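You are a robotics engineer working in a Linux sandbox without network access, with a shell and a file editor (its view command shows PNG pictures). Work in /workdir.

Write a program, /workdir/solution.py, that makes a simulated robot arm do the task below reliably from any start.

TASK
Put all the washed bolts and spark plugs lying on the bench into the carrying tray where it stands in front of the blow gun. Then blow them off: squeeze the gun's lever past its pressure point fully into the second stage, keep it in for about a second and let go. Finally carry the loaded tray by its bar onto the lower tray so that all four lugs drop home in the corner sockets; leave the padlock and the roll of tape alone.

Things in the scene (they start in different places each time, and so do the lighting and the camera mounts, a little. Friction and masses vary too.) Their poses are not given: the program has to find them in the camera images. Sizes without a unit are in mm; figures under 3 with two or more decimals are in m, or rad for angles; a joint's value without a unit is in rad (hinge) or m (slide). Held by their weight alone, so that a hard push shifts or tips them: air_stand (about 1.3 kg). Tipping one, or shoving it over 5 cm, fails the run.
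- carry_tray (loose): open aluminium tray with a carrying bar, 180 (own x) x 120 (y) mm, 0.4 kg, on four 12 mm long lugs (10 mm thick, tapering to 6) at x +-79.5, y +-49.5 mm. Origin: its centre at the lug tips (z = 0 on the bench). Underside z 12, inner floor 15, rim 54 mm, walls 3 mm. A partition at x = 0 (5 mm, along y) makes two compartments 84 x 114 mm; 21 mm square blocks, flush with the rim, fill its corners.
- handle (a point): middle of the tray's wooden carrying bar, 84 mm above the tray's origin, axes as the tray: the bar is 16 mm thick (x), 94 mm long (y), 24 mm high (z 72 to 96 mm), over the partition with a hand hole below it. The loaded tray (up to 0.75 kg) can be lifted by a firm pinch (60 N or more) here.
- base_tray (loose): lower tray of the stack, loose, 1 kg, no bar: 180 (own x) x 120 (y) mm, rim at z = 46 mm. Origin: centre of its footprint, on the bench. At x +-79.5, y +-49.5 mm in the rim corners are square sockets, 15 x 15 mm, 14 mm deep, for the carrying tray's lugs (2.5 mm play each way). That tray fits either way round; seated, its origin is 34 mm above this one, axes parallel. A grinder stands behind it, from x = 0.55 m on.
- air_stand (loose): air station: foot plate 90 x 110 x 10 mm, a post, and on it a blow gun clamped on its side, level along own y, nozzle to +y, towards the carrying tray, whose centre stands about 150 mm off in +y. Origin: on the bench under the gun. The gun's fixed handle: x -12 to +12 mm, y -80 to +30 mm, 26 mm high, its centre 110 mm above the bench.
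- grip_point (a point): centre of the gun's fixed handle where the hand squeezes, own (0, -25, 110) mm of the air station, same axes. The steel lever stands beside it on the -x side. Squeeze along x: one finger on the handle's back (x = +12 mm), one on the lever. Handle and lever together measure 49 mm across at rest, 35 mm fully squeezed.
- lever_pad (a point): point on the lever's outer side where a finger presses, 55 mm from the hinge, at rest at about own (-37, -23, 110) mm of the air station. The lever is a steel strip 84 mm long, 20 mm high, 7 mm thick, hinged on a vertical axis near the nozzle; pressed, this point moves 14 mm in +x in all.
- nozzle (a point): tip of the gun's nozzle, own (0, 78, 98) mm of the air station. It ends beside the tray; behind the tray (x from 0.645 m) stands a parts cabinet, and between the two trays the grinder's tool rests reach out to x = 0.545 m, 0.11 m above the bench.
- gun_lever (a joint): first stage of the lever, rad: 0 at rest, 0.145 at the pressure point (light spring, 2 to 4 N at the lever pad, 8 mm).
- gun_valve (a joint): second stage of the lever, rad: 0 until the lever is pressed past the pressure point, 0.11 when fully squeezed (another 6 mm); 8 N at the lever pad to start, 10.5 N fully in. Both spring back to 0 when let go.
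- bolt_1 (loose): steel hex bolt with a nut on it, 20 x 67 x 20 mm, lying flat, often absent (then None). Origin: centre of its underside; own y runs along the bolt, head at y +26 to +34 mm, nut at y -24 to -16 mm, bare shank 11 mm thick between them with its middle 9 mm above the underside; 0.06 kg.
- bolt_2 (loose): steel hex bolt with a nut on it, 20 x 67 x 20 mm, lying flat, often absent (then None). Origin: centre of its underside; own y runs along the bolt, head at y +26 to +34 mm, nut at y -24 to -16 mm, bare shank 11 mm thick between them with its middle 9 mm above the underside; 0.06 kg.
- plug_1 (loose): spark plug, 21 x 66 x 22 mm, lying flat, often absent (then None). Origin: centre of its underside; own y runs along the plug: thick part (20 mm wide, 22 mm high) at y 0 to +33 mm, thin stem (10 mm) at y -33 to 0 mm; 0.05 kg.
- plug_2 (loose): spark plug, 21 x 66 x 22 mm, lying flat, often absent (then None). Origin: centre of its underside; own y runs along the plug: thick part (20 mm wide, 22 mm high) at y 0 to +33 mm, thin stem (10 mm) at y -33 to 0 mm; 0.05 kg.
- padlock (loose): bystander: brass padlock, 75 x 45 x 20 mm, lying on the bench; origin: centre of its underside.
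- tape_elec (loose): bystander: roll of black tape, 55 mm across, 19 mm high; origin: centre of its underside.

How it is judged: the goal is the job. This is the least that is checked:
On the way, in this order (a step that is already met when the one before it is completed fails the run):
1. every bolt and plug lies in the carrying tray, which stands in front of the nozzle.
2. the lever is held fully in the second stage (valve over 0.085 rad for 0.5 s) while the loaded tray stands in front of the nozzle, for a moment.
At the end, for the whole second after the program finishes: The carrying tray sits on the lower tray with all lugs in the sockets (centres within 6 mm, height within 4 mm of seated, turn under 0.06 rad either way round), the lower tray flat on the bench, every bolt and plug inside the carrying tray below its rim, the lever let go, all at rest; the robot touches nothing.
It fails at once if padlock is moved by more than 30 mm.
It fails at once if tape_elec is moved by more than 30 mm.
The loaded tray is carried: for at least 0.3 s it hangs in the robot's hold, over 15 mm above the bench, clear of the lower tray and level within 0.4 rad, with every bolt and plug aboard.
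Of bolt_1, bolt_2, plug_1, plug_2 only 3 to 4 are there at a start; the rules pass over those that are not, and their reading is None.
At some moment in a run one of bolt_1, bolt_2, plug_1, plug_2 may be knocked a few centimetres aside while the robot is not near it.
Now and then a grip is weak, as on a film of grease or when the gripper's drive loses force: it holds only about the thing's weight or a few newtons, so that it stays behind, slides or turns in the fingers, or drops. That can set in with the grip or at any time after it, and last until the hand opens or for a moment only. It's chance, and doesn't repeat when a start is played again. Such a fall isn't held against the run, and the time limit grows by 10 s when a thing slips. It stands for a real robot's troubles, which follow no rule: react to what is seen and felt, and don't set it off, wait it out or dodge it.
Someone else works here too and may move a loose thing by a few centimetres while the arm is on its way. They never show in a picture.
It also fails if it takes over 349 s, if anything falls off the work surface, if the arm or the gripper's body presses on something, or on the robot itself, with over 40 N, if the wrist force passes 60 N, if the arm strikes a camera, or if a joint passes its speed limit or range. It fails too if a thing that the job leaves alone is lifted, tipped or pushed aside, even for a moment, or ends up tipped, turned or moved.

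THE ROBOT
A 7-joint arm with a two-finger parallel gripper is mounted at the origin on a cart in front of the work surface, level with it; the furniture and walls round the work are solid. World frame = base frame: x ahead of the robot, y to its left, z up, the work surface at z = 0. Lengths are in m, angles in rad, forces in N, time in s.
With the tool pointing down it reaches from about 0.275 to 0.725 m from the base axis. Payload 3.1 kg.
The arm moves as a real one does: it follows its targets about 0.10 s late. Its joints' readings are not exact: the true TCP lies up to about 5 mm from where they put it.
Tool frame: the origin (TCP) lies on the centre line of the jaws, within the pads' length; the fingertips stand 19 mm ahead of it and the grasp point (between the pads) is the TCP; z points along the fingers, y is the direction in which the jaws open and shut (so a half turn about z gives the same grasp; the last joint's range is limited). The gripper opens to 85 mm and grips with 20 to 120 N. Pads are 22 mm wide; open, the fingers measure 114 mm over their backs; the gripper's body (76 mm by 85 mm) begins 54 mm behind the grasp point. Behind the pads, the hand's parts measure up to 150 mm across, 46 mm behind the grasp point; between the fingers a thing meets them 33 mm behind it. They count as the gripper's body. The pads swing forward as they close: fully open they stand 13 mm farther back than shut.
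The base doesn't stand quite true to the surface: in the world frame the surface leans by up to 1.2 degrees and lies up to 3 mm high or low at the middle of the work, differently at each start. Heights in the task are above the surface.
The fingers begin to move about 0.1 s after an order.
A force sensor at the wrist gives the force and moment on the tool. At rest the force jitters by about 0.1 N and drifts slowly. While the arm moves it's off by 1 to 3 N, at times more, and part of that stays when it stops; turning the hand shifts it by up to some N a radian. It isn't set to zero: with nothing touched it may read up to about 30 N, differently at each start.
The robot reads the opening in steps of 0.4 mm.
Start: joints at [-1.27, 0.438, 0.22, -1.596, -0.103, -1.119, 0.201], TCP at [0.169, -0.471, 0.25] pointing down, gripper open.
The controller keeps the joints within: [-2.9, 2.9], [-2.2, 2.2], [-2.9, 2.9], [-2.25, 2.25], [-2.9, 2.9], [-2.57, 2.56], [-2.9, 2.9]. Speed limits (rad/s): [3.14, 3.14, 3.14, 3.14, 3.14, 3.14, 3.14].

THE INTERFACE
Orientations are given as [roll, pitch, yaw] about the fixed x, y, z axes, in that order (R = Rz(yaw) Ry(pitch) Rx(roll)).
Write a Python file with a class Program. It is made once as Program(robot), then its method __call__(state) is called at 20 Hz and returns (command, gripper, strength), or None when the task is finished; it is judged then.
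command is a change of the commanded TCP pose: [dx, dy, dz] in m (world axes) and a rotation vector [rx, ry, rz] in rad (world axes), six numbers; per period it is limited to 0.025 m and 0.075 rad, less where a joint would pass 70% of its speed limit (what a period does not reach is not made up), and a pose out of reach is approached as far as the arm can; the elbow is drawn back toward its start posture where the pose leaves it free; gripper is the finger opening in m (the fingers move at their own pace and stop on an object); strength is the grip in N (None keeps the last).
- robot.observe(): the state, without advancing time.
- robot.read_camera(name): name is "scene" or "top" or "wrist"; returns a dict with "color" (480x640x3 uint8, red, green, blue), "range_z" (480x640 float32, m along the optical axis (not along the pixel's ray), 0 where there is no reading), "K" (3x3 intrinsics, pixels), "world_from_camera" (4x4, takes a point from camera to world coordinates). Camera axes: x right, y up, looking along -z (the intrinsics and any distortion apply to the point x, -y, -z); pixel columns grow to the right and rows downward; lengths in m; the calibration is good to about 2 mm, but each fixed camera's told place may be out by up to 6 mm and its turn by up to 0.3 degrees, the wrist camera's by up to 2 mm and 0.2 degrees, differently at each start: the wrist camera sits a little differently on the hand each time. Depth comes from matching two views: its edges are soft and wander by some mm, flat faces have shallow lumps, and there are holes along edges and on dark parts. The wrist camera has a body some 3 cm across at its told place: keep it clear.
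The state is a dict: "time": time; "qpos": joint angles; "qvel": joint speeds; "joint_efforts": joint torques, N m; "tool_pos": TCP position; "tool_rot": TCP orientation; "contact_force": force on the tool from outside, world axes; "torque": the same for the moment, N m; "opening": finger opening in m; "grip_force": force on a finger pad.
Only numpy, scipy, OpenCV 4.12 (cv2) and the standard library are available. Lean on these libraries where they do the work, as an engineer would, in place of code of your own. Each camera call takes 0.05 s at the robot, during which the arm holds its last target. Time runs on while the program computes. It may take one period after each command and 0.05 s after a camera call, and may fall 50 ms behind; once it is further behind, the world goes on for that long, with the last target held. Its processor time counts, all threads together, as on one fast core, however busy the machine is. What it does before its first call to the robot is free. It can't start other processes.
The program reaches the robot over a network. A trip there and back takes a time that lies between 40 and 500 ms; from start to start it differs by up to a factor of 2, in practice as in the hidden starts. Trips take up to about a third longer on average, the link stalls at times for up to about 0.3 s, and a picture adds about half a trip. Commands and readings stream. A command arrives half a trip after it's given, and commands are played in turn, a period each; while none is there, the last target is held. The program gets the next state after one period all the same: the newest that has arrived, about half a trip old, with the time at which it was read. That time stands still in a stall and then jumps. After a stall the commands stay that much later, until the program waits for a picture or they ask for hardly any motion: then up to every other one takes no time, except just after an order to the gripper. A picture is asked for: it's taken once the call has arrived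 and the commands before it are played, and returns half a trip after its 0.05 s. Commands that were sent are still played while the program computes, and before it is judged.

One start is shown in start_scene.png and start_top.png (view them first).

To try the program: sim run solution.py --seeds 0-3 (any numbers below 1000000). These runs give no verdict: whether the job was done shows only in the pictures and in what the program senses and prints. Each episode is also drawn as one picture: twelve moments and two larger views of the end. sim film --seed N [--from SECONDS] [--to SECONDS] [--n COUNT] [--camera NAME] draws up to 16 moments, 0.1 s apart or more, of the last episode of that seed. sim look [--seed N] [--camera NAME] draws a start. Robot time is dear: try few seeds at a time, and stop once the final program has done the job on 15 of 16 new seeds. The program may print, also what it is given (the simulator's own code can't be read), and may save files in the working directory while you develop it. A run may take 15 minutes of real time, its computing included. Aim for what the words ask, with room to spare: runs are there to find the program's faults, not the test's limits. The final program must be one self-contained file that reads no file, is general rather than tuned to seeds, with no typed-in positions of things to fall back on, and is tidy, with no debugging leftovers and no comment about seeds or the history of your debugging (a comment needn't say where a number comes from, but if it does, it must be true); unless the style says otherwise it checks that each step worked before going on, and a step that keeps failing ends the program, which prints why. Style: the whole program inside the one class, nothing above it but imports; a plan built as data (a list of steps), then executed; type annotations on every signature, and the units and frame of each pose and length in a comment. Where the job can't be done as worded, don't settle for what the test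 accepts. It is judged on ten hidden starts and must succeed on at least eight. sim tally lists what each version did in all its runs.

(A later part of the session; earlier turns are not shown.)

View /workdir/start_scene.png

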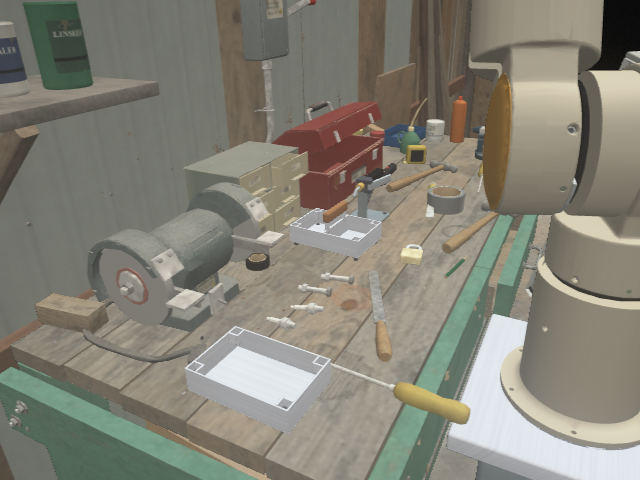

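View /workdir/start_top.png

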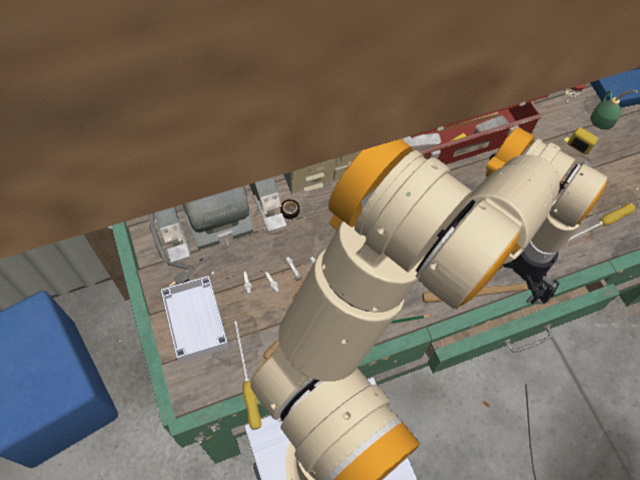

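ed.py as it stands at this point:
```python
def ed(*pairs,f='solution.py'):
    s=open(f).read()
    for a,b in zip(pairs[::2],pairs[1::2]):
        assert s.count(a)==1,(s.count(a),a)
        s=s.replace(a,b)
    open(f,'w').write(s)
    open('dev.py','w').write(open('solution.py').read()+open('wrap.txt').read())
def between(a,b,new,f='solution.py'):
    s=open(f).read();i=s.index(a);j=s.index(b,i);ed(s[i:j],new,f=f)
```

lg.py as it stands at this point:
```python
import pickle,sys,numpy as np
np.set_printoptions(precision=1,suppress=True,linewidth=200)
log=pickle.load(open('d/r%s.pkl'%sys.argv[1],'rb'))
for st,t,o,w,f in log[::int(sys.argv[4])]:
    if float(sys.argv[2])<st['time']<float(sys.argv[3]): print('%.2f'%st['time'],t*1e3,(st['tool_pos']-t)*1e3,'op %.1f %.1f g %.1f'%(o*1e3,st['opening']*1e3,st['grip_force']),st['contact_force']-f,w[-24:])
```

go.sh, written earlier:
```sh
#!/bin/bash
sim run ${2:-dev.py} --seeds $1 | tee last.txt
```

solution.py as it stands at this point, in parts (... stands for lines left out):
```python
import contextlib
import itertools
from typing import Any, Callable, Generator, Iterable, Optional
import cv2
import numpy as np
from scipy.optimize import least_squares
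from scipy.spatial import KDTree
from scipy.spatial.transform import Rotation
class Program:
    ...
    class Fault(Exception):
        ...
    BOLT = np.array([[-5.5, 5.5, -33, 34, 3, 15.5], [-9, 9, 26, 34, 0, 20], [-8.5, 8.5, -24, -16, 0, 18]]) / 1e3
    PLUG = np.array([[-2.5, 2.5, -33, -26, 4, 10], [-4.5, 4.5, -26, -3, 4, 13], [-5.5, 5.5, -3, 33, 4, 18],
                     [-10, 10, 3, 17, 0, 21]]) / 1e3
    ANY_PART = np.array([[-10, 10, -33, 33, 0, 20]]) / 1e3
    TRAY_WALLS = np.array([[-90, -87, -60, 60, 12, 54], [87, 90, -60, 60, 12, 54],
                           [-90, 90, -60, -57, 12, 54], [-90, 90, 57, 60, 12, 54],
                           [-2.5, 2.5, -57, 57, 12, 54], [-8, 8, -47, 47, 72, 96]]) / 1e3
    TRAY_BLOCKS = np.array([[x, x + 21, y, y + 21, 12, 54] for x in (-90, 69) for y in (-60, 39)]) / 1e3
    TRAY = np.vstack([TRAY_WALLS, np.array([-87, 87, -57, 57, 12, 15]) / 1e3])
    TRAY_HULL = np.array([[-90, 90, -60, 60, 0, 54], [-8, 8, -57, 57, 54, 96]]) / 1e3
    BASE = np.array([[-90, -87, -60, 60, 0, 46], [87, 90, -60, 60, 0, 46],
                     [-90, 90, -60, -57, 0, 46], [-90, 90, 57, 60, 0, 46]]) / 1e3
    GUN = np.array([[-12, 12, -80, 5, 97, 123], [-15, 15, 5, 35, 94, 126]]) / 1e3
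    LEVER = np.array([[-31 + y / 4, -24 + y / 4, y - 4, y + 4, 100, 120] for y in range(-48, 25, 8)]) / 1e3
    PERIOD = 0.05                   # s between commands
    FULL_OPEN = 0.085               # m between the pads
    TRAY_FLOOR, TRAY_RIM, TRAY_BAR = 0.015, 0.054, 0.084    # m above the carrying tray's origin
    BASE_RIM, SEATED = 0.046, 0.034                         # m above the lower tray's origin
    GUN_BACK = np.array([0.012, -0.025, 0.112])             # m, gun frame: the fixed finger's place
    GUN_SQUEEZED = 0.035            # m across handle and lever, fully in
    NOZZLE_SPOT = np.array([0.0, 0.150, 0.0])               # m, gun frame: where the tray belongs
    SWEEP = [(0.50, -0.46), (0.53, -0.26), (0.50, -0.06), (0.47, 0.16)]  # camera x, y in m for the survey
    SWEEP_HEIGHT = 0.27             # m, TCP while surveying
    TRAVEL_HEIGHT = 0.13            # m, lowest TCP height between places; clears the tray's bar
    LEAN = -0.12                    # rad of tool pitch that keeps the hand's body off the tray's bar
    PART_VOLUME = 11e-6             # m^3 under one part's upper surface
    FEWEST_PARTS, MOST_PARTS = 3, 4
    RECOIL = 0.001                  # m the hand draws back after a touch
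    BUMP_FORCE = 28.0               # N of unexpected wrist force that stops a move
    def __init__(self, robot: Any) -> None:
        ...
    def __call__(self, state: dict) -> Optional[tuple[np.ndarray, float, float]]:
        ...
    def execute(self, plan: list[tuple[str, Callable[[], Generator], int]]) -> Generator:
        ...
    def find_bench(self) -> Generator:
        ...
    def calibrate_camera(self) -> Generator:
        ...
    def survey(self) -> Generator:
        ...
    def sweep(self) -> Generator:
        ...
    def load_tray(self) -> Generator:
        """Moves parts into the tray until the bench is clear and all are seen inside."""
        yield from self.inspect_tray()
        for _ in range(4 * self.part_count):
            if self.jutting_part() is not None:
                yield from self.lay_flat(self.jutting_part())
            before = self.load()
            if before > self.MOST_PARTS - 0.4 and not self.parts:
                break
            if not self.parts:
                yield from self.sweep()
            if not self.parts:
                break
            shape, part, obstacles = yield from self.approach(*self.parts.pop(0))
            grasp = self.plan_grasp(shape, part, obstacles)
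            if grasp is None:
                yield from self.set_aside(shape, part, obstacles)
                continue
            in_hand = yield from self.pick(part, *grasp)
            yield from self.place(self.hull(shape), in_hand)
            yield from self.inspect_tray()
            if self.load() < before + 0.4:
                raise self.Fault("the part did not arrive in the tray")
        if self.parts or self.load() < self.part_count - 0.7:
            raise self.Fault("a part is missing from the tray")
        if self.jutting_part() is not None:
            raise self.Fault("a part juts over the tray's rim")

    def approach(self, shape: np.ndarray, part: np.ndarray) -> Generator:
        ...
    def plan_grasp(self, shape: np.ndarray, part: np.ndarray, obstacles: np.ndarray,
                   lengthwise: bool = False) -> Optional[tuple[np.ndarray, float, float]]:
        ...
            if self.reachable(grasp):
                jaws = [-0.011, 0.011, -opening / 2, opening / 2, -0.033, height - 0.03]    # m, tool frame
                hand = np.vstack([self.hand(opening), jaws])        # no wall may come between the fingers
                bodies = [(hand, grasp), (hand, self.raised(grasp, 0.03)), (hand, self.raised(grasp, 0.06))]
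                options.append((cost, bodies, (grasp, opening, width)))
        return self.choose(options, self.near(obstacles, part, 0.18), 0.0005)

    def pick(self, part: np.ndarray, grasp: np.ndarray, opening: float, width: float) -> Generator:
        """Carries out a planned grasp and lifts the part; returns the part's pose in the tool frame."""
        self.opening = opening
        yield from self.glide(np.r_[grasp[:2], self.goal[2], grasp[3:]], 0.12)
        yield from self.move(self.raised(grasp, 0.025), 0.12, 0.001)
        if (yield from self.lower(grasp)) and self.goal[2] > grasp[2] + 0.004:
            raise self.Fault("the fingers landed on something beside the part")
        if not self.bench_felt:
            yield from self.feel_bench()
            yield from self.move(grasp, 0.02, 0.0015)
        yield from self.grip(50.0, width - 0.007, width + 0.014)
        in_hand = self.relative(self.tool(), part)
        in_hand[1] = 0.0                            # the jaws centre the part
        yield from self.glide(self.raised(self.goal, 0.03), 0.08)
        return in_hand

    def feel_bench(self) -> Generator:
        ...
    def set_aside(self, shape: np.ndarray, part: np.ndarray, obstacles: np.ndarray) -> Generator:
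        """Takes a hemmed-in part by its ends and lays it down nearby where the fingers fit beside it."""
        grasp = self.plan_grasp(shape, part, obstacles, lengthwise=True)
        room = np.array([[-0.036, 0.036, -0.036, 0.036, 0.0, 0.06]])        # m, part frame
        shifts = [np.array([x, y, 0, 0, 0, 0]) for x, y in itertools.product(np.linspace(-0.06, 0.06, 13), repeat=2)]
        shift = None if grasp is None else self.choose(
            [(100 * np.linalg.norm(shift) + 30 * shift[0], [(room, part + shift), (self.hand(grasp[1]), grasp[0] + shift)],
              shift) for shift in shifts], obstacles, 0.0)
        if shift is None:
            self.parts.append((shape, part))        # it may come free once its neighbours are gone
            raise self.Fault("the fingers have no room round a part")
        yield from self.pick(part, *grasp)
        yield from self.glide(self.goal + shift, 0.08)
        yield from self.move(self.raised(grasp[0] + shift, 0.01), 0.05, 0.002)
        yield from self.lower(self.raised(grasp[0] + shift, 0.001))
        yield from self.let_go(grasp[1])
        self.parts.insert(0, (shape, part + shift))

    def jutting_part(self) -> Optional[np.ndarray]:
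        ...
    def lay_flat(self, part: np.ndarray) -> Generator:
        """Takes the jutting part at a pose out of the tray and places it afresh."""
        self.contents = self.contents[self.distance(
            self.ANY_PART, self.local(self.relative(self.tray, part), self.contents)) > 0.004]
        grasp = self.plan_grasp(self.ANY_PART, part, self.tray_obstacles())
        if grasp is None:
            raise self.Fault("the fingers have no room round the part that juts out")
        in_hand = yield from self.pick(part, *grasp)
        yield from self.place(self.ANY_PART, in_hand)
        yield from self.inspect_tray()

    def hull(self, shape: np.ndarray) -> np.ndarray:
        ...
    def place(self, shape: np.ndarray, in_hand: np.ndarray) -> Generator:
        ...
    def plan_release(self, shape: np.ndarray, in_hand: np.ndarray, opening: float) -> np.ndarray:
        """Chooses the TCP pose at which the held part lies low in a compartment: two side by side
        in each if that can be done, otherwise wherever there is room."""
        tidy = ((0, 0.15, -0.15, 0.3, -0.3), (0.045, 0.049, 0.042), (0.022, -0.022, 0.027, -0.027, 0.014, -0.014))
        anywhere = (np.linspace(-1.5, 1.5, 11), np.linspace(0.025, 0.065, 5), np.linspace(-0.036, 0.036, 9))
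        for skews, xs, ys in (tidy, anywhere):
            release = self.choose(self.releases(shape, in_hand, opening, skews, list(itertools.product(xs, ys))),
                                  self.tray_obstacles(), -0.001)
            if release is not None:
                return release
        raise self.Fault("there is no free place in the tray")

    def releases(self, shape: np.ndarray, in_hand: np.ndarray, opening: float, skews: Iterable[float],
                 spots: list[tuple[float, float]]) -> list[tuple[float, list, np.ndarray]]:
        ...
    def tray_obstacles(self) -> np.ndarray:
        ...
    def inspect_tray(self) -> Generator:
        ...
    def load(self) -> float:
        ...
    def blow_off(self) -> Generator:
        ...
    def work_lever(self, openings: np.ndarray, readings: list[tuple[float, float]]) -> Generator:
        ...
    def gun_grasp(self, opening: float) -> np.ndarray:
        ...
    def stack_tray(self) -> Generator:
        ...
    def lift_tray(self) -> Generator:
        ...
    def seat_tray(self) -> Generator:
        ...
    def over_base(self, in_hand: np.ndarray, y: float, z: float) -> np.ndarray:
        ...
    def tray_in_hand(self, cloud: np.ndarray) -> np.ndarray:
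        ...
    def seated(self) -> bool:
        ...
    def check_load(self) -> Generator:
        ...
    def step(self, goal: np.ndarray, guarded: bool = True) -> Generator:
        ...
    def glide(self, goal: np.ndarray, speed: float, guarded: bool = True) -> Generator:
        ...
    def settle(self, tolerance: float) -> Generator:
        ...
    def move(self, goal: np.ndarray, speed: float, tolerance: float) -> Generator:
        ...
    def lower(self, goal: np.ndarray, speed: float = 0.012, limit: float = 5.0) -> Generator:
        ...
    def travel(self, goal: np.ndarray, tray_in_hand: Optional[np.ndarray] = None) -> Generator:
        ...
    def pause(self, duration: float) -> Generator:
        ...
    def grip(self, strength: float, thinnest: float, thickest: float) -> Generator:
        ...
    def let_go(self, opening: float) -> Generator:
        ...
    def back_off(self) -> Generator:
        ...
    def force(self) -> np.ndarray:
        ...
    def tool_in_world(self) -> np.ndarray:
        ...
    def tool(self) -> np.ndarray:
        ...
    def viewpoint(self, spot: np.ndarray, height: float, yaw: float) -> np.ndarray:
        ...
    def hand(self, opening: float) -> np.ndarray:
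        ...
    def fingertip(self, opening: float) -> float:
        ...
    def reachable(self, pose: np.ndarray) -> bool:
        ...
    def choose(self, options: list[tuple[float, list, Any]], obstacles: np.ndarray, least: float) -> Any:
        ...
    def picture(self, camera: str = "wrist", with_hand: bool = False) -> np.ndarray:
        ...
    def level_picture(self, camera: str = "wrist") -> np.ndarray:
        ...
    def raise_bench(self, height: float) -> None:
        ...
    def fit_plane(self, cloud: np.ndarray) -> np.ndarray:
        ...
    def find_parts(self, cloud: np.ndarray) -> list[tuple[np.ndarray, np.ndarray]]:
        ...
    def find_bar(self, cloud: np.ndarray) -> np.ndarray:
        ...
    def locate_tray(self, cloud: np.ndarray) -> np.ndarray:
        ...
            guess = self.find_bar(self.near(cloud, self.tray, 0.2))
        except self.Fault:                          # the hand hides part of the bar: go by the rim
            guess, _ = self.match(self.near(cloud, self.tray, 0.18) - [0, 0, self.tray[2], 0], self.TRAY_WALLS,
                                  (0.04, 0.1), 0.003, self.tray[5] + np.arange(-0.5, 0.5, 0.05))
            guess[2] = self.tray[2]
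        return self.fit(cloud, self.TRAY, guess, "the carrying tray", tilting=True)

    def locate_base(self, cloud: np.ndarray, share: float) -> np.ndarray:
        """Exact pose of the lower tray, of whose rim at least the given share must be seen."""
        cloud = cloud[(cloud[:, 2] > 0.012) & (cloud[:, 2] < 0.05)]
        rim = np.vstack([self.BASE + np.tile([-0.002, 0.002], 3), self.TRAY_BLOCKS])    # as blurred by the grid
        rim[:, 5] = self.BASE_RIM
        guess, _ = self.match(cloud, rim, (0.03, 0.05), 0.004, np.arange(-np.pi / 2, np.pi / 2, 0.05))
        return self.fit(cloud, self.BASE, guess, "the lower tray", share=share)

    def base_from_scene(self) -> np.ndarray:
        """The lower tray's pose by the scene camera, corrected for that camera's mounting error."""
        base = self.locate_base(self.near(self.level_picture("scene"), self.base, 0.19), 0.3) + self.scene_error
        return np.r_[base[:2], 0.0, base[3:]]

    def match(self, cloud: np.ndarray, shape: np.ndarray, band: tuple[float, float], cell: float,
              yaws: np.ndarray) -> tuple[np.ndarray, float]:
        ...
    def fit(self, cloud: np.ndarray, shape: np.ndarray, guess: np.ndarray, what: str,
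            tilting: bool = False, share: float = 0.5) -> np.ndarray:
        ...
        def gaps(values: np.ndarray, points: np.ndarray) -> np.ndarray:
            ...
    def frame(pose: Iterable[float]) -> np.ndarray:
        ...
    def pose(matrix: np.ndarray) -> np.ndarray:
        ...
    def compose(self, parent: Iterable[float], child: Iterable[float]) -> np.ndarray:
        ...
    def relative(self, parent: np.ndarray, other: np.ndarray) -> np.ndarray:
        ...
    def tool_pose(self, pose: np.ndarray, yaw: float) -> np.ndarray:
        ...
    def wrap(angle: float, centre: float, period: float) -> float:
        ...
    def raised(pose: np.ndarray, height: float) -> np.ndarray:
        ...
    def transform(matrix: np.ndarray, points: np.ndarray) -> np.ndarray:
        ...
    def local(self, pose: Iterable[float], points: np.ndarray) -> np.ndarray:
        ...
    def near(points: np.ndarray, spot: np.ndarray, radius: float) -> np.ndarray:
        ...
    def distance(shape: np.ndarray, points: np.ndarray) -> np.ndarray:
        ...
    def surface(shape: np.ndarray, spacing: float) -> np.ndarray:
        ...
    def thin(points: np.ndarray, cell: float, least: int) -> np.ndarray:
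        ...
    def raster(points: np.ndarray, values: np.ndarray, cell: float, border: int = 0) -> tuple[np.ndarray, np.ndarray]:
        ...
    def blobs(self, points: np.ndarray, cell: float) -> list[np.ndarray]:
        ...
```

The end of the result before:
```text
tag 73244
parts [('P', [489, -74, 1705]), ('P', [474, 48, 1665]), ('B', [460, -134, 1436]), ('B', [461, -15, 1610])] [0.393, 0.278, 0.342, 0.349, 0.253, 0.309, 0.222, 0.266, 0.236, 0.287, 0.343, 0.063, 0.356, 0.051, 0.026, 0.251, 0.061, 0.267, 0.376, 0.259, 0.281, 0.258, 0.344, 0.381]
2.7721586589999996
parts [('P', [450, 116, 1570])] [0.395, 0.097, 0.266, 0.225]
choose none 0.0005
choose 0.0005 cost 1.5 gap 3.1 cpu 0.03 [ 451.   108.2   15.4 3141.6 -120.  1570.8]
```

```bash
cd /workdir; python3 - <<'E'
from ed import *
ed("def pick(self, part: np.ndarray, grasp:","def pick(self, part: np.ndarray, obstacles: np.ndarray, grasp:",
'''        yield from self.move(self.raised(grasp, 0.025), 0.12, 0.001)
''','''        tallest = min(self.near(obstacles, grasp, 0.055)[:, 2].max(initial=0.0), 0.06)
        yield from self.move(self.raised(grasp, max(0.025, tallest + 0.004)), 0.12, 0.001)
''',
"            in_hand = yield from self.pick(part, *grasp)","            in_hand = yield from self.pick(part, obstacles, *grasp)",
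"        yield from self.pick(part, *grasp)","        yield from self.pick(part, obstacles, *grasp)",
"        in_hand = yield from self.pick(part, *grasp)","        in_hand = yield from self.pick(part, self.tray_obstacles(), *grasp)")
E
rm d/*.pic; ./go.sh 2,4,7,8
```

```text
seed 2: ran (236.17 s, 10.34 s of it while the program computed)
  peaks (forces smoothed over 0.04 s; joint_speed as a share of its limit): {'wrist_N': 19.53, 'joint_speed': 0.43}; upsets: ['bolt_1 was moved 19 mm at 13.8 s', 'plug_2 knocked at 54.6 s']
  printed:
    tag 86614
      0.6 s  find the bench: done
      0.9 s  calibrate the wrist camera: done
     12.3 s  survey the bench: done
    cam [-0.1  1.2  2.7]
    179.6 s  load the tray: done
    196.1 s  blow off the parts: done
    seated True [-0.6  4.1 37.   2.4 -0.3 -0.6] load 3.96/4 top 38
    234.5 s  stack the tray: done
    234.5 s  check the load: done
seed 4: ran (206.25 s, 8.76 s of it while the program computed)
  peaks (forces smoothed over 0.04 s; joint_speed as a share of its limit): {'wrist_N': 19.72, 'joint_speed': 0.39}
  printed:
    tag 26400
      0.7 s  find the bench: done
      1.1 s  calibrate the wrist camera: done
     15.5 s  survey the bench: done
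    cam [-2.4  1.2  4.4]
    121.5 s  load the tray: done
    138.3 s  blow off the parts: done
    seated False [ 1.1 -3.2 34.5  3.2 -4.1  1.5] load 4.00/4 top 37
    172.5 s  stack the tray: the tray does not sit in the sockets
    seated True [ 0.8 -3.3 33.8  2.5 -4.7 -0.3] load 4.01/4 top 38
    204.6 s  stack the tray: done
    204.6 s  check the load: done
seed 7: ran (157.44 s, 7.92 s of it while the program computed)
  peaks (forces smoothed over 0.04 s; joint_speed as a share of its limit): {'wrist_N': 18.03, 'joint_speed': 0.4}; upsets: ['bolt_2 knocked at 32.8 s']
  printed:
    tag 7966
      0.6 s  find the bench: done
      1.0 s  calibrate the wrist camera: done
     15.3 s  survey the bench: done
    cam [0.3 0.3 2.6]
    101.1 s  load the tray: done
    121.7 s  blow off the parts: done
    seated True [ 0.7  2.7 35.5  3.  -1.5 -0.9] load 2.97/3 top 37
    155.8 s  stack the tray: done
    155.8 s  check the load: done
seed 8: ran (158.37 s, 6.95 s of it while the program computed)
  peaks (forces smoothed over 0.04 s; joint_speed as a share of its limit): {'wrist_N': 17.47, 'joint_speed': 0.41}; upsets: ['plug_1 knocked at 15.1 s', 'bolt_1 was moved 16 mm at 20.4 s']
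  printed:
    tag 10043
      0.6 s  find the bench: done
      0.9 s  calibrate the wrist camera: done
     15.7 s  survey the bench: done
    cam [-1.2  0.2  1.1]
    104.8 s  load the tray: done
    123.4 s  blow off the parts: done
    seated True [-0.6 -0.6 33.1  2.4 -0.1 -1.5] load 2.92/3 top 37
    156.8 s  stack the tray: done
    156.8 s  check the load: done
seed 2 drawn, picture: /workdir/pics/film_15_2.png
seed 4 drawn, picture: /workdir/pics/film_15_4.png
seed 7 drawn, picture: /workdir/pics/film_15_7.png
seed 8 drawn, picture: /workdir/pics/film_15_8.png
4 run
```

```bash
cd /workdir; for t in 86614 26400; do grep -E 'grip|lower [TF]|choose' d/r$t.txt|cut -c1-130; grep -E 'p[678] fit the lower' d/r$t.txt; grep -A40 'blow gun' d/r$t.txt | grep -E 'fit|match 8|inhand'; done; python3 lg.py 26400 128 138 5
```

View /workdir/pics/film_15_2.png

```text
15.6 p9 choose 0.0005 cost -1.8 gap 49.9 cpu 0.00 [ 458.3 -134.1   22.8 3141.6 -120.  -134.5]
19.3 p10 choose 0.0005 cost -1.8 gap 10.6 cpu 0.00 [ 457.5 -136.4   22.8 3141.6 -120.  -134.5]
19.3 p10 choose 0.0005 cost -1.8 gap 10.6 cpu 0.00 [ 457.5 -136.4   22.8 3141.6 -120.  -134.5]
24.6 p10 lower False [-0.9 -0.4  0.4] [-0.   0.1  0.2]
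26.4 p10 lower True [-0.8 -0.4  7.7] [-3.9  2.4  8.8]
27.9 p10 grip 8.4 50 [-0.1 -0.1  0.5]
28.5 p10 choose -0.001 cost 0.3 gap 5.3 cpu 0.00 [ 481.1 -315.5   39.9 3141.6 -120.  -163. ]
31.2 p11 choose -0.001 cost 0.3 gap 5.3 cpu 0.00 [ 479.5 -317.4   39.9 3141.6 -120.  -162.8]
38.0 p11 lower False [-0.9 -0.4  0.5] [0.1 0.1 0.5]
43.2 p12 choose 0.0005 cost -1.6 gap 6.1 cpu 0.00 [ 480.6  -76.9   22.5 3141.6 -120.   134.5]
46.9 p13 choose 0.0005 cost -1.6 gap 7.7 cpu 0.00 [ 479.   -78.2   22.5 3141.6 -120.    94.5]
46.9 p13 choose 0.0005 cost -1.6 gap 7.7 cpu 0.00 [ 479.   -78.2   22.5 3141.6 -120.    94.5]
52.0 p13 lower False [-0.9 -0.4  0.5] [-0.1  0.1  0.1]
52.7 p13 grip 18.3 49 [-1.   0.   5.5]
53.3 p13 choose -0.001 cost 0.6 gap 3.9 cpu 0.00 [ 486.  -271.8   39.5 3141.6 -120.  -160.6]
56.0 p14 choose -0.001 cost 0.6 gap 3.8 cpu 0.00 [ 483.9 -273.5   39.3 3141.6 -120.  -162. ]
62.4 p14 lower False [-0.8 -0.5  0.6] [-0.4  0.   1.4]
67.6 p15 choose 0.0005 cost -1.7 gap 20.6 cpu 0.00 [ 457.3  -16.4   22.8 3141.6 -120.    40. ]
71.1 p16 choose 0.0005 cost -1.7 gap 14.3 cpu 0.00 [ 472.5  -27.2   22.8 3141.6 -120.    40. ]
71.1 p16 choose 0.0005 cost -1.7 gap 14.3 cpu 0.00 [ 472.5  -27.2   22.8 3141.6 -120.    40. ]
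72.5 p17 choose 0.0005 cost -1.7 gap 14.6 cpu 0.00 [ 472.3  -27.9   22.8 3141.6 -120.    40. ]
72.5 p17 choose 0.0005 cost -1.7 gap 14.6 cpu 0.00 [ 472.3  -27.9   22.8 3141.6 -120.    40. ]
77.3 p17 lower False [-0.9 -0.4  0.5] [0.2 0.1 0.2]
78.0 p17 grip 8.4 50 [-1.1  0.1  5.7]
78.7 p17 choose -0.001 cost 3.2 gap 4.9 cpu 0.09 [  575.6  -329.6    43.9  3141.6  -120.  -3001.5]
85.0 p18 choose -0.001 cost 3.2 gap 4.9 cpu 0.10 [  578.7  -330.8    43.9  3141.6  -120.  -3002.8]
91.7 p18 lower False [-0.9 -0.4  0.6] [-0.1  0.2 -0.1]
96.4 p19 choose 0.0005 cost -1.6 gap 45.2 cpu 0.00 [ 466.2   46.6   22.5 3141.6 -120.    94.5]
100.9 p20 choose none 0.0005
100.9 p20 choose 0.0005 cost 1.5 gap 1.8 cpu 0.02 [ 451.9  109.    15.4 3141.6 -120.  1570.8]
100.9 p20 choose none 0.0005
104.6 p21 choose none 0.0005
104.6 p21 choose 0.0005 cost 1.5 gap 2.7 cpu 0.02 [ 452.1  111.    15.4 3141.6 -120.  1570.8]
104.6 p21 choose none 0.0005
104.6 p21 choose 0.0005 cost 1.5 gap 2.7 cpu 0.02 [ 452.1  111.    15.4 3141.6 -120.  1570.8]
104.6 p21 choose 0.0 cost 3.0 gap 2.6 cpu 0.02 [ 432.1   89.     0.     0.     0.  1570.8]
115.3 p21 lower False [-0.9 -0.4  0.5] [0.1 0.  0.3]
116.0 p21 grip 63.2 52 [-1.5 -0.6  9.8]
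119.3 p21 lower False [-1.  -0.4  0.5] [0.4 0.2 1.6]
119.7 p21 choose 0.0005 cost -1.7 gap 76.4 cpu 0.00 [ 422.1   89.    22.5 3141.6 -120.    -0. ]
123.4 p22 choose none 0.0005
123.4 p22 choose 0.0005 cost -0.3 gap 4.9 cpu 0.00 [  429.1    84.     15.4  3141.6  -120.  -1610.8]
123.4 p22 choose none 0.0005
123.4 p22 choose 0.0005 cost -0.3 gap 4.9 cpu 0.00 [  429.1    84.     15.4  3141.6  -120.  -1610.8]
123.4 p22 choose 0.0 cost 0.0 gap 2.7 cpu 0.00 [ 429.2   88.     0.     0.     0.  1530.8]
133.6 p22 lower False [0.  0.1 0.4] [ 0.2  0.1 -0. ]
134.4 p22 grip 63.5 52 [-1.4  0.7 15.3]
137.0 p22 lower False [-0.2 -0.   0.3] [-0.2  0.1  0.2]
137.4 p22 choose 0.0005 cost -1.7 gap 81.1 cpu 0.00 [ 419.2   88.4   22.5 3141.6 -120.   -40. ]
140.9 p23 choose none 0.0005
140.9 p23 choose 0.0005 cost -0.3 gap 5.9 cpu 0.00 [  427.2    84.8    15.4  3141.6  -120.  -1570.8]
140.9 p23 choose none 0.0005
140.9 p23 choose 0.0005 cost -0.3 gap 5.9 cpu 0.00 [  427.2    84.8    15.4  3141.6  -120.  -1570.8]
140.9 p23 choose 0.0 cost 1.0 gap 2.7 cpu 0.00 [ 427.2   78.8    0.     0.     0.  1570.8]
148.7 p23 lower False [-0.   0.1  0.3] [-0.2 -0.4 -0.3]
149.4 p23 grip 63.5 53 [-1.6  0.3 14.5]
152.3 p23 lower False [-0.4 -0.1  0.2] [ 0.4 -0.1 -0.1]
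152.7 p23 choose 0.0005 cost -1.7 gap 87.5 cpu 0.00 [ 417.2   78.8   22.5 3141.6 -120.    -0. ]
156.1 p24 choose 0.0005 cost -0.7 gap 5.5 cpu 0.00 [ 414.4   77.5   22.5 3141.6 -120.    -0. ]
156.1 p24 choose 0.0005 cost -0.7 gap 5.5 cpu 0.00 [ 414.4   77.5   22.5 3141.6 -120.    -0. ]
162.5 p24 lower False [-0.   0.1  0.2] [-0.1 -0.1 -0.6]
163.1 p24 grip 17.9 49 [-1.4 -0.1  3.4]
163.7 p24 choose none -0.001
163.7 p24 choose -0.001 cost 2.5 gap 0.1 cpu 0.28 [  589.1  -290.3    39.   3141.6  -120.  -3007.7]
169.8 p25 choose -0.001 cost 2.7 gap -1.0 cpu 0.23 [  594.2  -288.1    40.1  3141.6     0.  -3007.8]
175.4 p25 lower False [ 0.3 -0.   0.6] [0.5 0.4 2.3]
185.8 p27 lower False [-0.   0.1  0.2] [ 0.   0.1 -0.2]
208.5 p29 lower False [-0.   0.1  0.3] [-0.4  0.4 -0.4]
209.4 p29 grip 14.4 98 [ 0.3 -0.2 -0.6]
217.0 p31 choose -0.014 cost 2.0 gap 25.1 cpu 0.03 [ 503.3 -262.1  152.  3144.     4.3 1406.8]
226.1 p33 lower False [0.1 0.1 0.7] [-0.4  0.3  3.6]
8.6 p6 fit the lower tray [ 413.1  194.4   -0.1    0.     0.  -114.5] d [ 0.4 -0.6 -0.1  0.   0.   6.3] share 1.00
11.9 p7 fit the lower tray [ 413.   194.2    0.4    0.     0.  -113.1] d [-0.8  1.1  0.4  0.   0.   7.7] share 1.00
12.3 p8 fit the lower tray [ 410.2  199.2   -1.7    0.     0.  -101.1] d [-0.4 -1.2 -1.7  0.   0.  19.7] share 1.00
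181.5 p27 fit the blow gun [ 507.  -449.3    0.9    0.     0.   -64.6] d [-2.7 -0.1  0.9  0.   0.  37. ] share 1.00
197.9 p28 fit the carrying tray [ 532.5 -301.9    0.5   -2.9    2.9 -165.5] d [-0.   0.2  0.3 -2.5  2.9 -3.2] share 0.85
203.9 p29 fit the carrying tray [ 532.9 -305.5    0.7   -4.6    2.3 -165.5] d [-0.4 -1.3  0.3 -2.1  2.3 -3. ] share 0.77
216.6 p30 fit the tray in the hand [ 515.2 -274.8   25.7  -12.6   -1.9 -164.5] d [ 0.5 -0.6  0.  -8.  -4.6  1.2] share 0.56
216.6 p30 inhand [  -0.5    0.6   84.  3133.6    4.6 1569.6]
217.0 p31 match 8 [ 409.9  200.3    0.     0.     0.  -120.8] 0.09
217.0 p31 fit the lower tray [409.7 199.2  -1.5   0.    0.  -99.6] d [-0.2 -1.1 -1.5  0.   0.  21.2] share 1.00
221.6 p32 match 8 [ 410.7  199.8    0.     0.     0.  -120.8] 0.37
221.6 p32 fit the lower tray [ 410.3  199.    -1.5    0.     0.  -103.4] d [-0.5 -0.8 -1.5  0.   0.  17.4] share 0.67
221.9 p33 fit the tray in the hand [ 407.8  154.4   68.3    1.9    1.6 -112.2] d [ 0.3 -0.5  0.3 -5.7 -3.1  0.2] share 0.56
221.9 p33 inhand [  -0.5    0.3   83.7 3135.9    3.1 1570.5]
221.9 p33 fit the lower tray [ 413.6  190.3   -2.3    0.     0.  -116. ] d [ 0.5 -3.7 -2.3  0.   0.  -0.6] share 0.44
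234.2 p34 fit the carrying tray [ 413.5  194.4   34.7    2.4   -0.3 -116.7] d [ 0.4 -0.5  0.3 -0.  -0.3  3. ] share 0.86
234.5 p35 match 8 [ 406.4  203.1    0.     0.     0.  -120.8] 0.565
234.5 p35 fit the lower tray [ 410.1  198.9    3.5    0.     0.  -102.6] d [ 3.8 -4.2  3.5  0.   0.  18.2] share 0.62
18.8 p9 choose 0.0005 cost -1.5 gap 33.6 cpu 0.00 [ 452.7 -138.7   22.5 3141.6 -120.   174.5]
23.2 p10 choose 0.0005 cost -1.5 gap 19.3 cpu 0.00 [ 455.7 -136.1   22.5 3141.6 -120.   174.5]
23.2 p10 choose 0.0005 cost -1.5 gap 19.3 cpu 0.00 [ 455.7 -136.1   22.5 3141.6 -120.   174.5]
28.3 p10 lower False [-0.   0.   0.3] [-0.1 -0.3 -0.2]
29.6 p10 lower True [ 0.3 -0.1  9.3] [-3.3  1.7  8. ]
31.2 p10 grip 18.3 49 [-0.5  0.   0.7]
31.8 p10 choose -0.001 cost 0.6 gap 4.1 cpu 0.00 [ 503.4 -273.8   39.3 3141.6 -120.  -143. ]
34.3 p11 choose -0.001 cost 0.6 gap 4.0 cpu 0.00 [ 504.5 -272.    39.  3141.6 -120.  -143.5]
39.8 p11 lower False [0.2 0.3 0.3] [-0.3  0.7 -0.3]
45.3 p12 choose 0.0005 cost -1.8 gap 5.3 cpu 0.00 [ 481.3  -74.5   22.5 3141.6 -120.  -134.5]
48.5 p13 choose 0.0005 cost -1.9 gap 4.0 cpu 0.00 [ 483.4  -72.1   22.5 3141.6 -120.  -174.5]
48.5 p13 choose 0.0005 cost -1.9 gap 4.0 cpu 0.00 [ 483.4  -72.1   22.5 3141.6 -120.  -174.5]
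53.2 p13 lower False [-0.   0.   0.3] [-0.2  0.1 -0.2]
54.0 p13 grip 18.3 49 [-0.6  0.3  1.9]
54.5 p13 choose -0.001 cost 0.6 gap 4.7 cpu 0.00 [ 497.8 -317.3   39.4 3141.6 -120.  -143.3]
57.6 p14 choose -0.001 cost 0.6 gap 4.8 cpu 0.00 [ 499.1 -315.5   39.4 3141.6 -120.  -143.4]
63.0 p14 lower False [-0.   0.   0.3] [ 0.3 -0.5  0.2]
68.3 p15 choose 0.0005 cost -1.7 gap 18.2 cpu 0.00 [ 467.3  -16.1   22.8 3141.6 -120.    -0. ]
72.0 p16 choose 0.0005 cost -1.7 gap 13.6 cpu 0.00 [ 469.   -14.2   22.8 3141.6 -120.    40. ]
72.0 p16 choose 0.0005 cost -1.7 gap 13.6 cpu 0.00 [ 469.   -14.2   22.8 3141.6 -120.    40. ]
76.9 p16 lower False [0.  0.  0.6] [0.  0.3 0.2]
77.7 p16 grip 8.4 50 [-1.   0.2  3.2]
78.3 p16 choose -0.001 cost 3.7 gap 2.9 cpu 0.16 [  597.3  -331.7    46.8  3141.6     0.  -2986. ]
84.7 p17 choose -0.001 cost 3.5 gap 5.2 cpu 0.13 [  590.8  -334.2    43.8  3141.6  -120.  -3134.2]
90.3 p17 lower False [-0.1  0.   0.3] [-0.1 -0.3 -0.5]
94.8 p18 choose 0.0005 cost -1.8 gap 37.1 cpu 0.00 [ 477.5   39.6   22.8 3141.6 -120.   -80. ]
99.2 p19 choose 0.0005 cost -1.7 gap 21.9 cpu 0.00 [ 479.1   42.    22.8 3141.6 -120.   -40. ]
99.2 p19 choose 0.0005 cost -1.7 gap 21.9 cpu 0.00 [ 479.1   42.    22.8 3141.6 -120.   -40. ]
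104.0 p19 lower False [-0.   0.   0.2] [ 0.5 -0.2 -0.2]
104.8 p19 grip 8.4 50 [-0.6  0.   3. ]
105.4 p19 choose -0.001 cost 4.5 gap 3.2 cpu 0.17 [  598.6  -295.5    46.7  3141.6     0.  -2985.6]
105.4 p19 choose -0.014 cost 1.0 gap 3.3 cpu 0.01 [ 478.    32.6  130.3 3141.6 -116.7 -121.8]
111.6 p20 choose -0.001 cost 4.5 gap 4.1 cpu 0.17 [  596.8  -294.2    46.7  3141.6     0.  -2984.5]
117.1 p20 lower False [-0.   0.   0.3] [-0.2 -0.5 -0.4]
127.8 p22 lower False [-0.   0.   0.5] [ 0.3 -0.   0.3]
151.0 p24 lower False [ 0.1 -0.1  0.4] [-0.4  0.2 -0.1]
151.9 p24 grip 14.4 98 [ 0.8 -0.3 -1.1]
154.5 p26 choose -0.014 cost 2.0 gap 10.5 cpu 0.03 [ 520.9 -257.3  151.8 3144.3    1.7 1432.2]
164.0 p28 lower False [0.4 0.1 0.5] [-0.8 -0.2  5.9]
186.0 p32 lower False [0.  0.1 0.4] [-0.   0.2  0.2]
186.9 p32 grip 14.4 97 [-1.  -0.7 -0.4]
196.2 p36 lower True [0.5 0.1 0.5] [-1.6  0.5 11.6]
11.7 p6 fit the lower tray [428.5 186.5   0.2   0.    0.  -14.5] d [1.4 1.9 0.2 0.  0.  6.3] share 1.00
15.1 p7 fit the lower tray [428.6 186.3   0.3   0.    0.  -14. ] d [0.4 0.9 0.3 0.  0.  6.8] share 1.00
15.5 p8 fit the lower tray [424.2 191.   -2.7   0.    0.   -6.7] d [ -0.2  -0.1  -2.7   0.    0.  -35.9] share 1.00
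123.5 p22 fit the blow gun [ 524.4 -447.8    1.2    0.     0.   -39.9] d [-2.7  0.2  1.2  0.   0.  61.7] share 0.98
140.2 p23 fit the carrying tray [ 551.6 -303.1    0.6   -3.5    2.1 -143.5] d [ 0.6  1.5  0.1  4.2  2.1 -9.4] share 0.86
146.3 p24 fit the carrying tray [ 551.2 -299.7    0.7   -1.9    2.8 -142.2] d [ -0.3  -1.2   0.2  -0.3   2.8 -10.3] share 0.78
154.1 p25 fit the tray in the hand [ 532.3 -268.7   26.2   -6.2    0.5 -139.8] d [ 0.1  0.6  0.2 -4.  -1.9  3.2] share 0.56
154.1 p25 inhand [   0.6    0.    83.8 3137.6    1.9 1567.6]
154.5 p26 match 8 [424.1 189.5   0.    0.    0.   29.2] 0.145
154.5 p26 fit the lower tray [424.3 190.9  -2.2   0.    0.   -4.7] d [  0.3   1.4  -2.2   0.    0.  -33.9] share 1.00
159.2 p27 match 8 [425.2 192.9   0.    0.    0.   29.2] 0.357
159.2 p27 fit the lower tray [424.7 190.9  -2.4   0.    0.   -1.4] d [ -0.5  -1.9  -2.4   0.    0.  -30.6] share 0.69
159.6 p28 fit the tray in the hand [428.4 145.8  68.1   2.9  -1.7 -13.5] d [ 0.1  0.3  0.3 -0.9 -3.4  1.5] share 0.56
159.6 p28 inhand [   0.3    0.1   83.7 3140.7    3.4 1569.2]
159.6 p28 fit the lower tray [427.6 189.7   0.1   0.    0.  -23. ] d [ -1.5   3.5   0.1   0.    0.  -14.3] share 0.47
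172.1 p29 fit the carrying tray [428.7 186.5  34.6   3.2  -4.1 -21.5] d [ 0.7  1.5  0.1  3.6 -4.1  8.7] share 0.86
172.5 p30 match 8 [  392.2   164.7     0.      0.      0.  -1570.8] 0.656
172.5 p30 fit the lower tray [  394.    161.3     3.6     0.      0.  -1572.9] d [ 1.7 -3.5  3.6  0.   0.  -2.1] share 0.41
175.3 p31 fit the carrying tray [428.6 186.3  34.5   2.8  -4.7 -22.1] d [ 0.5  1.5  0.1  2.4 -4.7  1.5] share 0.86
181.3 p32 fit the carrying tray [428.  189.4  34.7  -0.1  -4.3 -22.3] d [ 0.4 -0.5  0.1 -2.2 -4.3  3.6] share 0.78
188.4 p33 fit the tray in the hand [427.6 191.6  60.3  -0.9  -9.3 -15.6] d [-0.1  1.8  0.6 -0.9 -5.1  5.5] share 0.55
188.4 p33 inhand [   1.8   -0.2   83.4 3140.7    5.1 1565.3]
188.8 p34 match 8 [424.5 192.1   0.    0.    0.   29.2] 0.445
188.8 p34 fit the lower tray [424.3 191.   -2.    0.    0.   -5.7] d [ -0.2  -1.1  -2.    0.    0.  -34.9] share 0.57
190.5 p35 match 8 [424.7 192.3   0.    0.    0.   29.2] 0.361
190.5 p35 fit the lower tray [424.5 191.2  -1.9   0.    0.   -3.1] d [ -0.2  -1.2  -1.9   0.    0.  -32.3] share 0.69
190.9 p36 fit the tray in the hand [428.9 145.6  68.4  -0.    0.6 -15.6] d [ 0.7  1.1  0.9 -1.2 -4.4  3.2] share 0.55
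190.9 p36 inhand [   1.2    0.6   83.1 3140.4    4.4 1567.6]
190.9 p36 fit the lower tray [427.9 190.    0.8   0.    0.  -13.8] d [-1.   3.5  0.8  0.   0.  -3.5] share 0.47
204.2 p37 fit the carrying tray [428.7 186.6  34.6   2.5  -4.7 -14.1] d [ 1.1  0.2  0.1  1.8 -4.7 -6.6] share 0.86
204.6 p38 match 8 [420.5 193.9   0.    0.    0.  -20.8] 0.633
204.6 p38 fit the lower tray [424.1 191.1   3.5   0.    0.   -0.7] d [ 3.6 -2.8  3.5  0.   0.  20.1] share 0.71
128.13 [ 508.1 -471.5  119.9] [-0.2  0.2 -0.3] op 58.0 72.0 g 0.0 [0.  0.2 0.1] blow_off/let_go
128.38 [ 508.1 -471.5  119.9] [ 0.7  0.2 -0. ] op 58.0 57.9 g 1.5 [ 2.9 -0.1  1.7] blow_off/settle
128.63 [ 508.6 -471.5  119.9] [-0.1  0.2 -0. ] op 57.0 57.9 g 1.4 [-0.3  0.4  0.8] blow_off/work_lever
128.88 [ 509.4 -471.6  119.9] [-0.9  0.3 -0.5] op 55.3 57.6 g 1.6 [-0.3 -0.3  1.9] blow_off/work_lever
129.13 [ 510.2 -471.6  119.9] [-1.1  0.3 -0.5] op 53.7 56.2 g 1.5 [-0.1  0.7  0.2] blow_off/work_lever
129.38 [ 511.1 -471.6  119.9] [-1.5  0.2 -0.2] op 52.0 54.4 g 1.3 [-0.1  1.3  0.9] blow_off/work_lever
129.62 [ 511.9 -471.7  119.9] [-1.6  0.1  0. ] op 50.3 52.7 g 2.6 [-1.   1.8  2.3] blow_off/work_lever
129.88 [ 512.7 -471.7  119.8] [-1.6 -0.2  0. ] op 48.7 51.2 g 2.5 [-2.1  0.8  2.5] blow_off/work_lever
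130.12 [ 513.6 -471.7  119.8] [-1.6 -0.3  0.1] op 47.0 49.5 g 2.5 [-2.9  0.1  3.1] blow_off/work_lever
130.38 [ 514.4 -471.8  119.8] [-1.6 -0.4  0.1] op 45.3 47.7 g 2.4 [-3.6 -0.8  3. ] blow_off/work_lever
130.63 [ 515.2 -471.8  119.8] [-1.6 -0.4  0.1] op 43.7 46.0 g 2.4 [-4.2 -1.6  2.7] blow_off/work_lever
130.88 [ 516.1 -471.8  119.8] [-1.6 -0.3  0. ] op 42.0 44.6 g 2.5 [-4.8 -2.7  2.7] blow_off/work_lever
131.13 [ 516.9 -471.9  119.8] [-1.5 -0.1  0.1] op 40.3 42.8 g 5.1 [-5.9 -2.2  3.3] blow_off/work_lever
131.38 [ 517.7 -471.9  119.8] [-1.4 -0.1  0.2] op 38.7 41.1 g 6.2 [-6.  -2.   4.8] blow_off/work_lever
131.63 [ 518.6 -471.9  119.8] [-1.4 -0.2  0.3] op 37.0 39.7 g 6.6 [-5.8 -2.2  5.2] blow_off/work_lever
131.88 [ 519.4 -472.   119.7] [-1.4 -0.3  0.4] op 35.3 37.9 g 7.1 [-5.7 -2.4  5.7] blow_off/work_lever
132.13 [ 519.6 -472.   119.7] [-0.7 -0.4  0.5] op 28.0 36.2 g 7.5 [-5.7 -2.4  6.2] blow_off/work_lever
132.38 [ 519.6 -472.   119.7] [ 0.6 -0.5  0.8] op 28.0 33.0 g 30.6 [-4.5 -3.  10.6] blow_off/work_lever
132.63 [ 519.6 -472.   119.7] [ 0.6 -0.5  0.8] op 28.0 33.0 g 30.5 [-4.3 -2.9  7.7] blow_off/work_lever
132.88 [ 519.6 -472.   119.7] [ 0.5 -0.5  0.8] op 35.0 33.0 g 30.6 [-4.  -2.6  7.9] blow_off/work_lever
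133.13 [ 518.7 -471.9  119.8] [ 1.4 -0.5  0.8] op 36.7 33.0 g 30.6 [-4.1 -2.5  8. ] blow_off/work_lever
133.38 [ 517.9 -471.9  119.8] [ 1.8 -0.2  0.4] op 38.3 36.2 g 6.9 [-6.5 -0.8  4.7] blow_off/work_lever
133.63 [ 517.1 -471.9  119.8] [ 2.4 -0.   0.2] op 40.0 37.6 g 6.7 [-6.  -1.5  6.6] blow_off/work_lever
133.88 [ 516.2 -471.8  119.8] [ 2.7  0.4 -0.3] op 41.7 39.3 g 6.8 [-4.7 -3.8 10.3] blow_off/work_lever
134.13 [ 515.4 -471.8  119.8] [ 2.8  0.9 -1.5] op 43.3 41.1 g 6.5 [-4.6 -2.4 11.4] blow_off/work_lever
134.38 [ 514.6 -471.8  119.8] [ 3.1  1.7 -2.6] op 45.0 42.8 g 3.3 [-3.6 -2.5  4.6] blow_off/work_lever
134.63 [ 513.7 -471.7  119.8] [ 3.3  3.3 -3.4] op 46.7 44.2 g 3.4 [-2.7 -1.6 -2. ] blow_off/work_lever
134.88 [ 512.9 -471.7  119.8] [ 2.9  3.4 -1.9] op 48.3 46.0 g 3.0 [-1.9  1.8 -7.2] blow_off/work_lever
135.13 [ 512.1 -471.7  119.9] [ 1.5  0.6 -0.3] op 50.0 47.7 g 2.5 [-1.7  1.9 -6.5] blow_off/work_lever
135.38 [ 511.2 -471.6  119.9] [1.3 0.1 0. ] op 51.7 49.5 g 2.1 [-2.1  1.9 -5.5] blow_off/work_lever
135.62 [ 510.4 -471.6  119.9] [ 1.3 -0.   0.1] op 53.3 50.9 g 1.8 [-2.1  2.1 -4.7] blow_off/work_lever
135.88 [ 509.6 -471.6  119.9] [ 1.2 -0.8  0.5] op 55.0 52.7 g 0.7 [-2.1  0.4 -1.4] blow_off/work_lever
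136.13 [ 508.8 -471.5  119.9] [ 1.2 -0.7  0.3] op 56.7 54.4 g 0.8 [-1.4 -1.1 -1.3] blow_off/work_lever
136.38 [ 508.1 -471.5  119.9] [ 1.  -0.2  0.1] op 72.0 55.8 g 0.8 [-1.6 -0.9 -1.1] blow_off/let_go
136.63 [ 508.1 -471.5  119.9] [ 0.1  0.1 -0.1] op 72.0 57.6 g 0.8 [-1.7 -0.5 -1.9] blow_off/let_go
136.88 [ 508.1 -471.5  121.1] [-0.4  0.2 -1.3] op 72.0 72.0 g 0.0 [-3.2  0.6 -1.1] blow_off/move/glide
137.13 [ 508.3 -471.4  132.2] [ -0.6   0.2 -12.5] op 72.0 72.0 g 0.0 [-3.   0.6 -1.3] blow_off/move/glide
137.38 [ 508.5 -471.3  149.9] [ -1.8   0.  -24.8] op 72.0 72.0 g 0.0 [-2.9  0.5 -1.2] blow_off/move/glide
137.62 [ 508.8 -471.2  167.6] [ -0.6  -0.4 -25.7] op 72.0 72.0 g 0.0 [-3.1  0.7 -1.1] blow_off/move/glide
137.88 [ 508.9 -471.2  178.7] [ -0.2  -0.2 -17.7] op 72.0 72.0 g 0.0 [-2.6  0.4 -1. ] blow_off/move/glide
```

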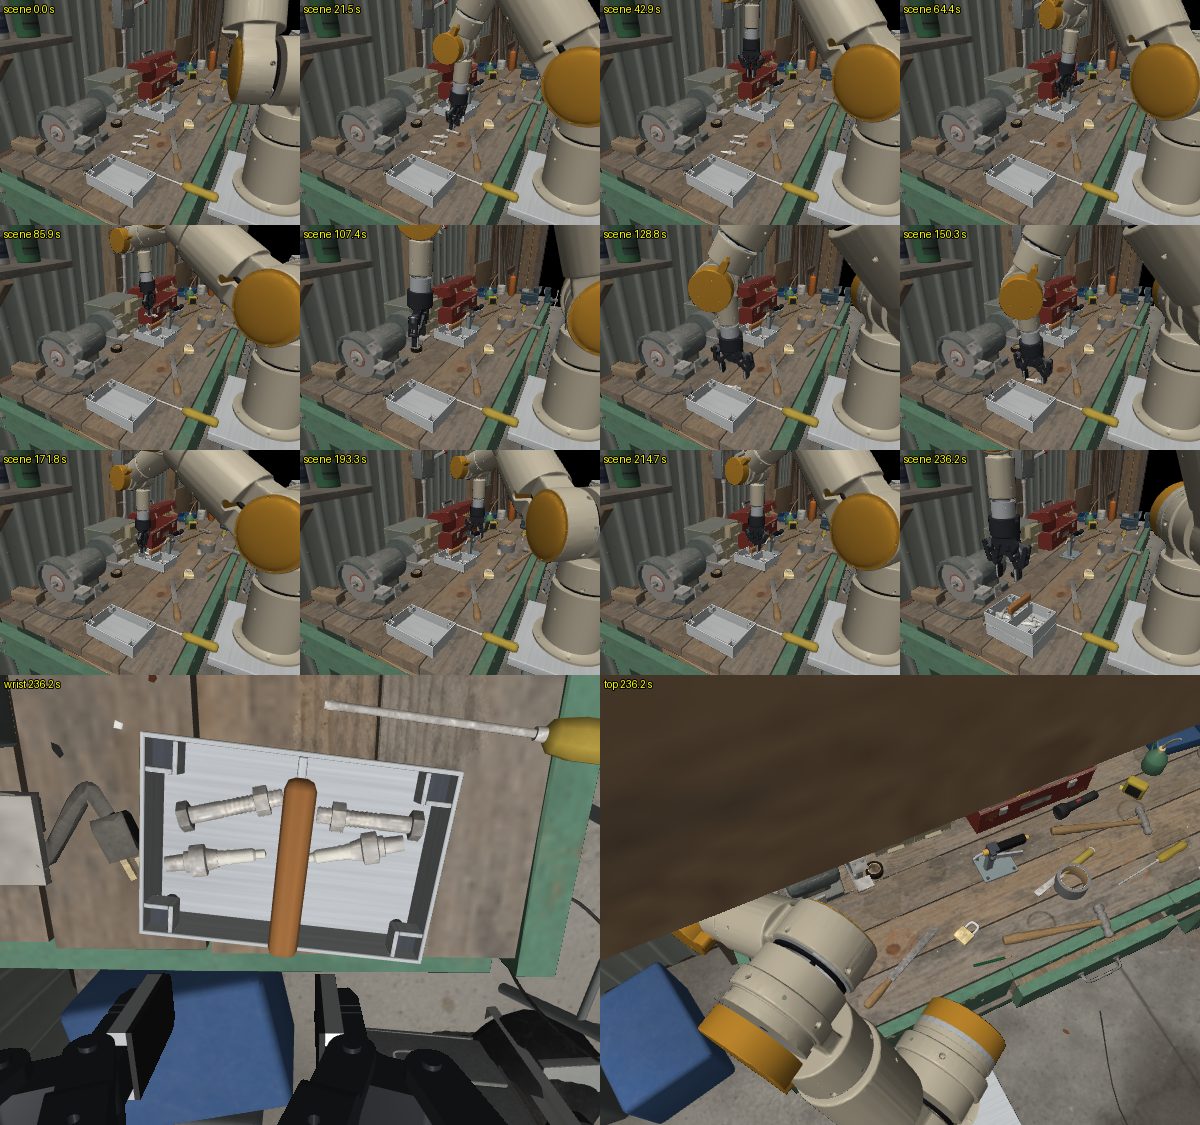

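```bash
cd /workdir; python3 - <<'E'
import pickle,glob,numpy as np
for f in glob.glob('d/r*.pkl'):
    log=pickle.load(open(f,'rb'));q=np.array([l[0]['qpos'] for l in log]);i=q[:,6].argmax();s=log[i][0]
    tw=(s['tool_rot'][2]-np.arctan2(s['tool_pos'][1],s['tool_pos'][0]))%(2*np.pi)-2*np.pi
    print(f,q[i].round(2),round(tw,2),log[i][3],q[:,3].min().round(2),q[:,5].max().round(2))
E
python3 - <<'E'
from ed import *
ed("room = np.array([[-0.036, 0.036, -0.036, 0.036, 0.0, 0.06]])        # m, part frame","room = np.array([[-40, 40, -36, 36, 0, 40], [-75, 75, -40, 45, 40, 120]]) / 1e3    # m, part frame",
"for skews, xs, ys in (tidy, anywhere):","for (skews, xs, ys), least in ((tidy, -0.001), (anywhere, -0.004)):",
"self.tray_obstacles(), -0.001)","self.tray_obstacles(), least)",
"def locate_base(self, cloud: np.ndarray, share: float)","def locate_base(self, cloud: np.ndarray, share: float, turn: float = np.pi / 2)",
'''must be seen."""
        cloud = cloud[(cloud[:, 2] > 0.012)''','''must be seen.
        It is looked for within a turn (rad) either way of its last yaw."""
        cloud = cloud[(cloud[:, 2] > 0.012)''',
"0.004, np.arange(-np.pi / 2, np.pi / 2, 0.05))","0.004, self.base[5] + np.arange(-turn, turn, 0.05))",
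"self.base, 0.19), 0.3)","self.base, 0.19), 0.3, 0.5)")
ed("least==-.001","-.005<least<0",f='wrap.txt')
E
```

```text
d/r26400.pkl [-0.48  1.22  0.25 -0.69 -0.29 -1.38  2.83] -2.62 load_tray/place/glide -2.14 -0.32
d/r7500.pkl [-0.42  1.22  0.05 -0.78 -0.09 -1.27  2.75] -2.61 load_tray/place/glide -2.17 -0.26
d/r28256.pkl [-0.39  1.1   0.06 -1.04 -0.11 -1.1   2.75] -2.58 load_tray/place/glide -2.22 -0.18
d/r86614.pkl [-0.54  1.14  0.32 -0.89 -0.34 -1.27  2.74] -2.48 load_tray/place/glide -2.22 -0.19
d/r10043.pkl [-0.35  1.1   0.1  -1.01 -0.17 -1.14  2.75] -2.54 load_tray/place/glide -2.14 -0.32
d/r66059.pkl [-0.51  1.07  0.24 -1.03 -0.24 -1.08  2.74] -2.53 load_tray/place/glide -2.13 -0.31
d/r7966.pkl [-0.36  1.13  0.1  -0.95 -0.14 -1.18  2.75] -2.58 load_tray/place/glide -2.22 -0.18
d/r16129.pkl [-0.42  1.19  0.08 -0.81 -0.13 -1.26  2.78] -2.62 load_tray/place/glide -2.22 -0.22
```

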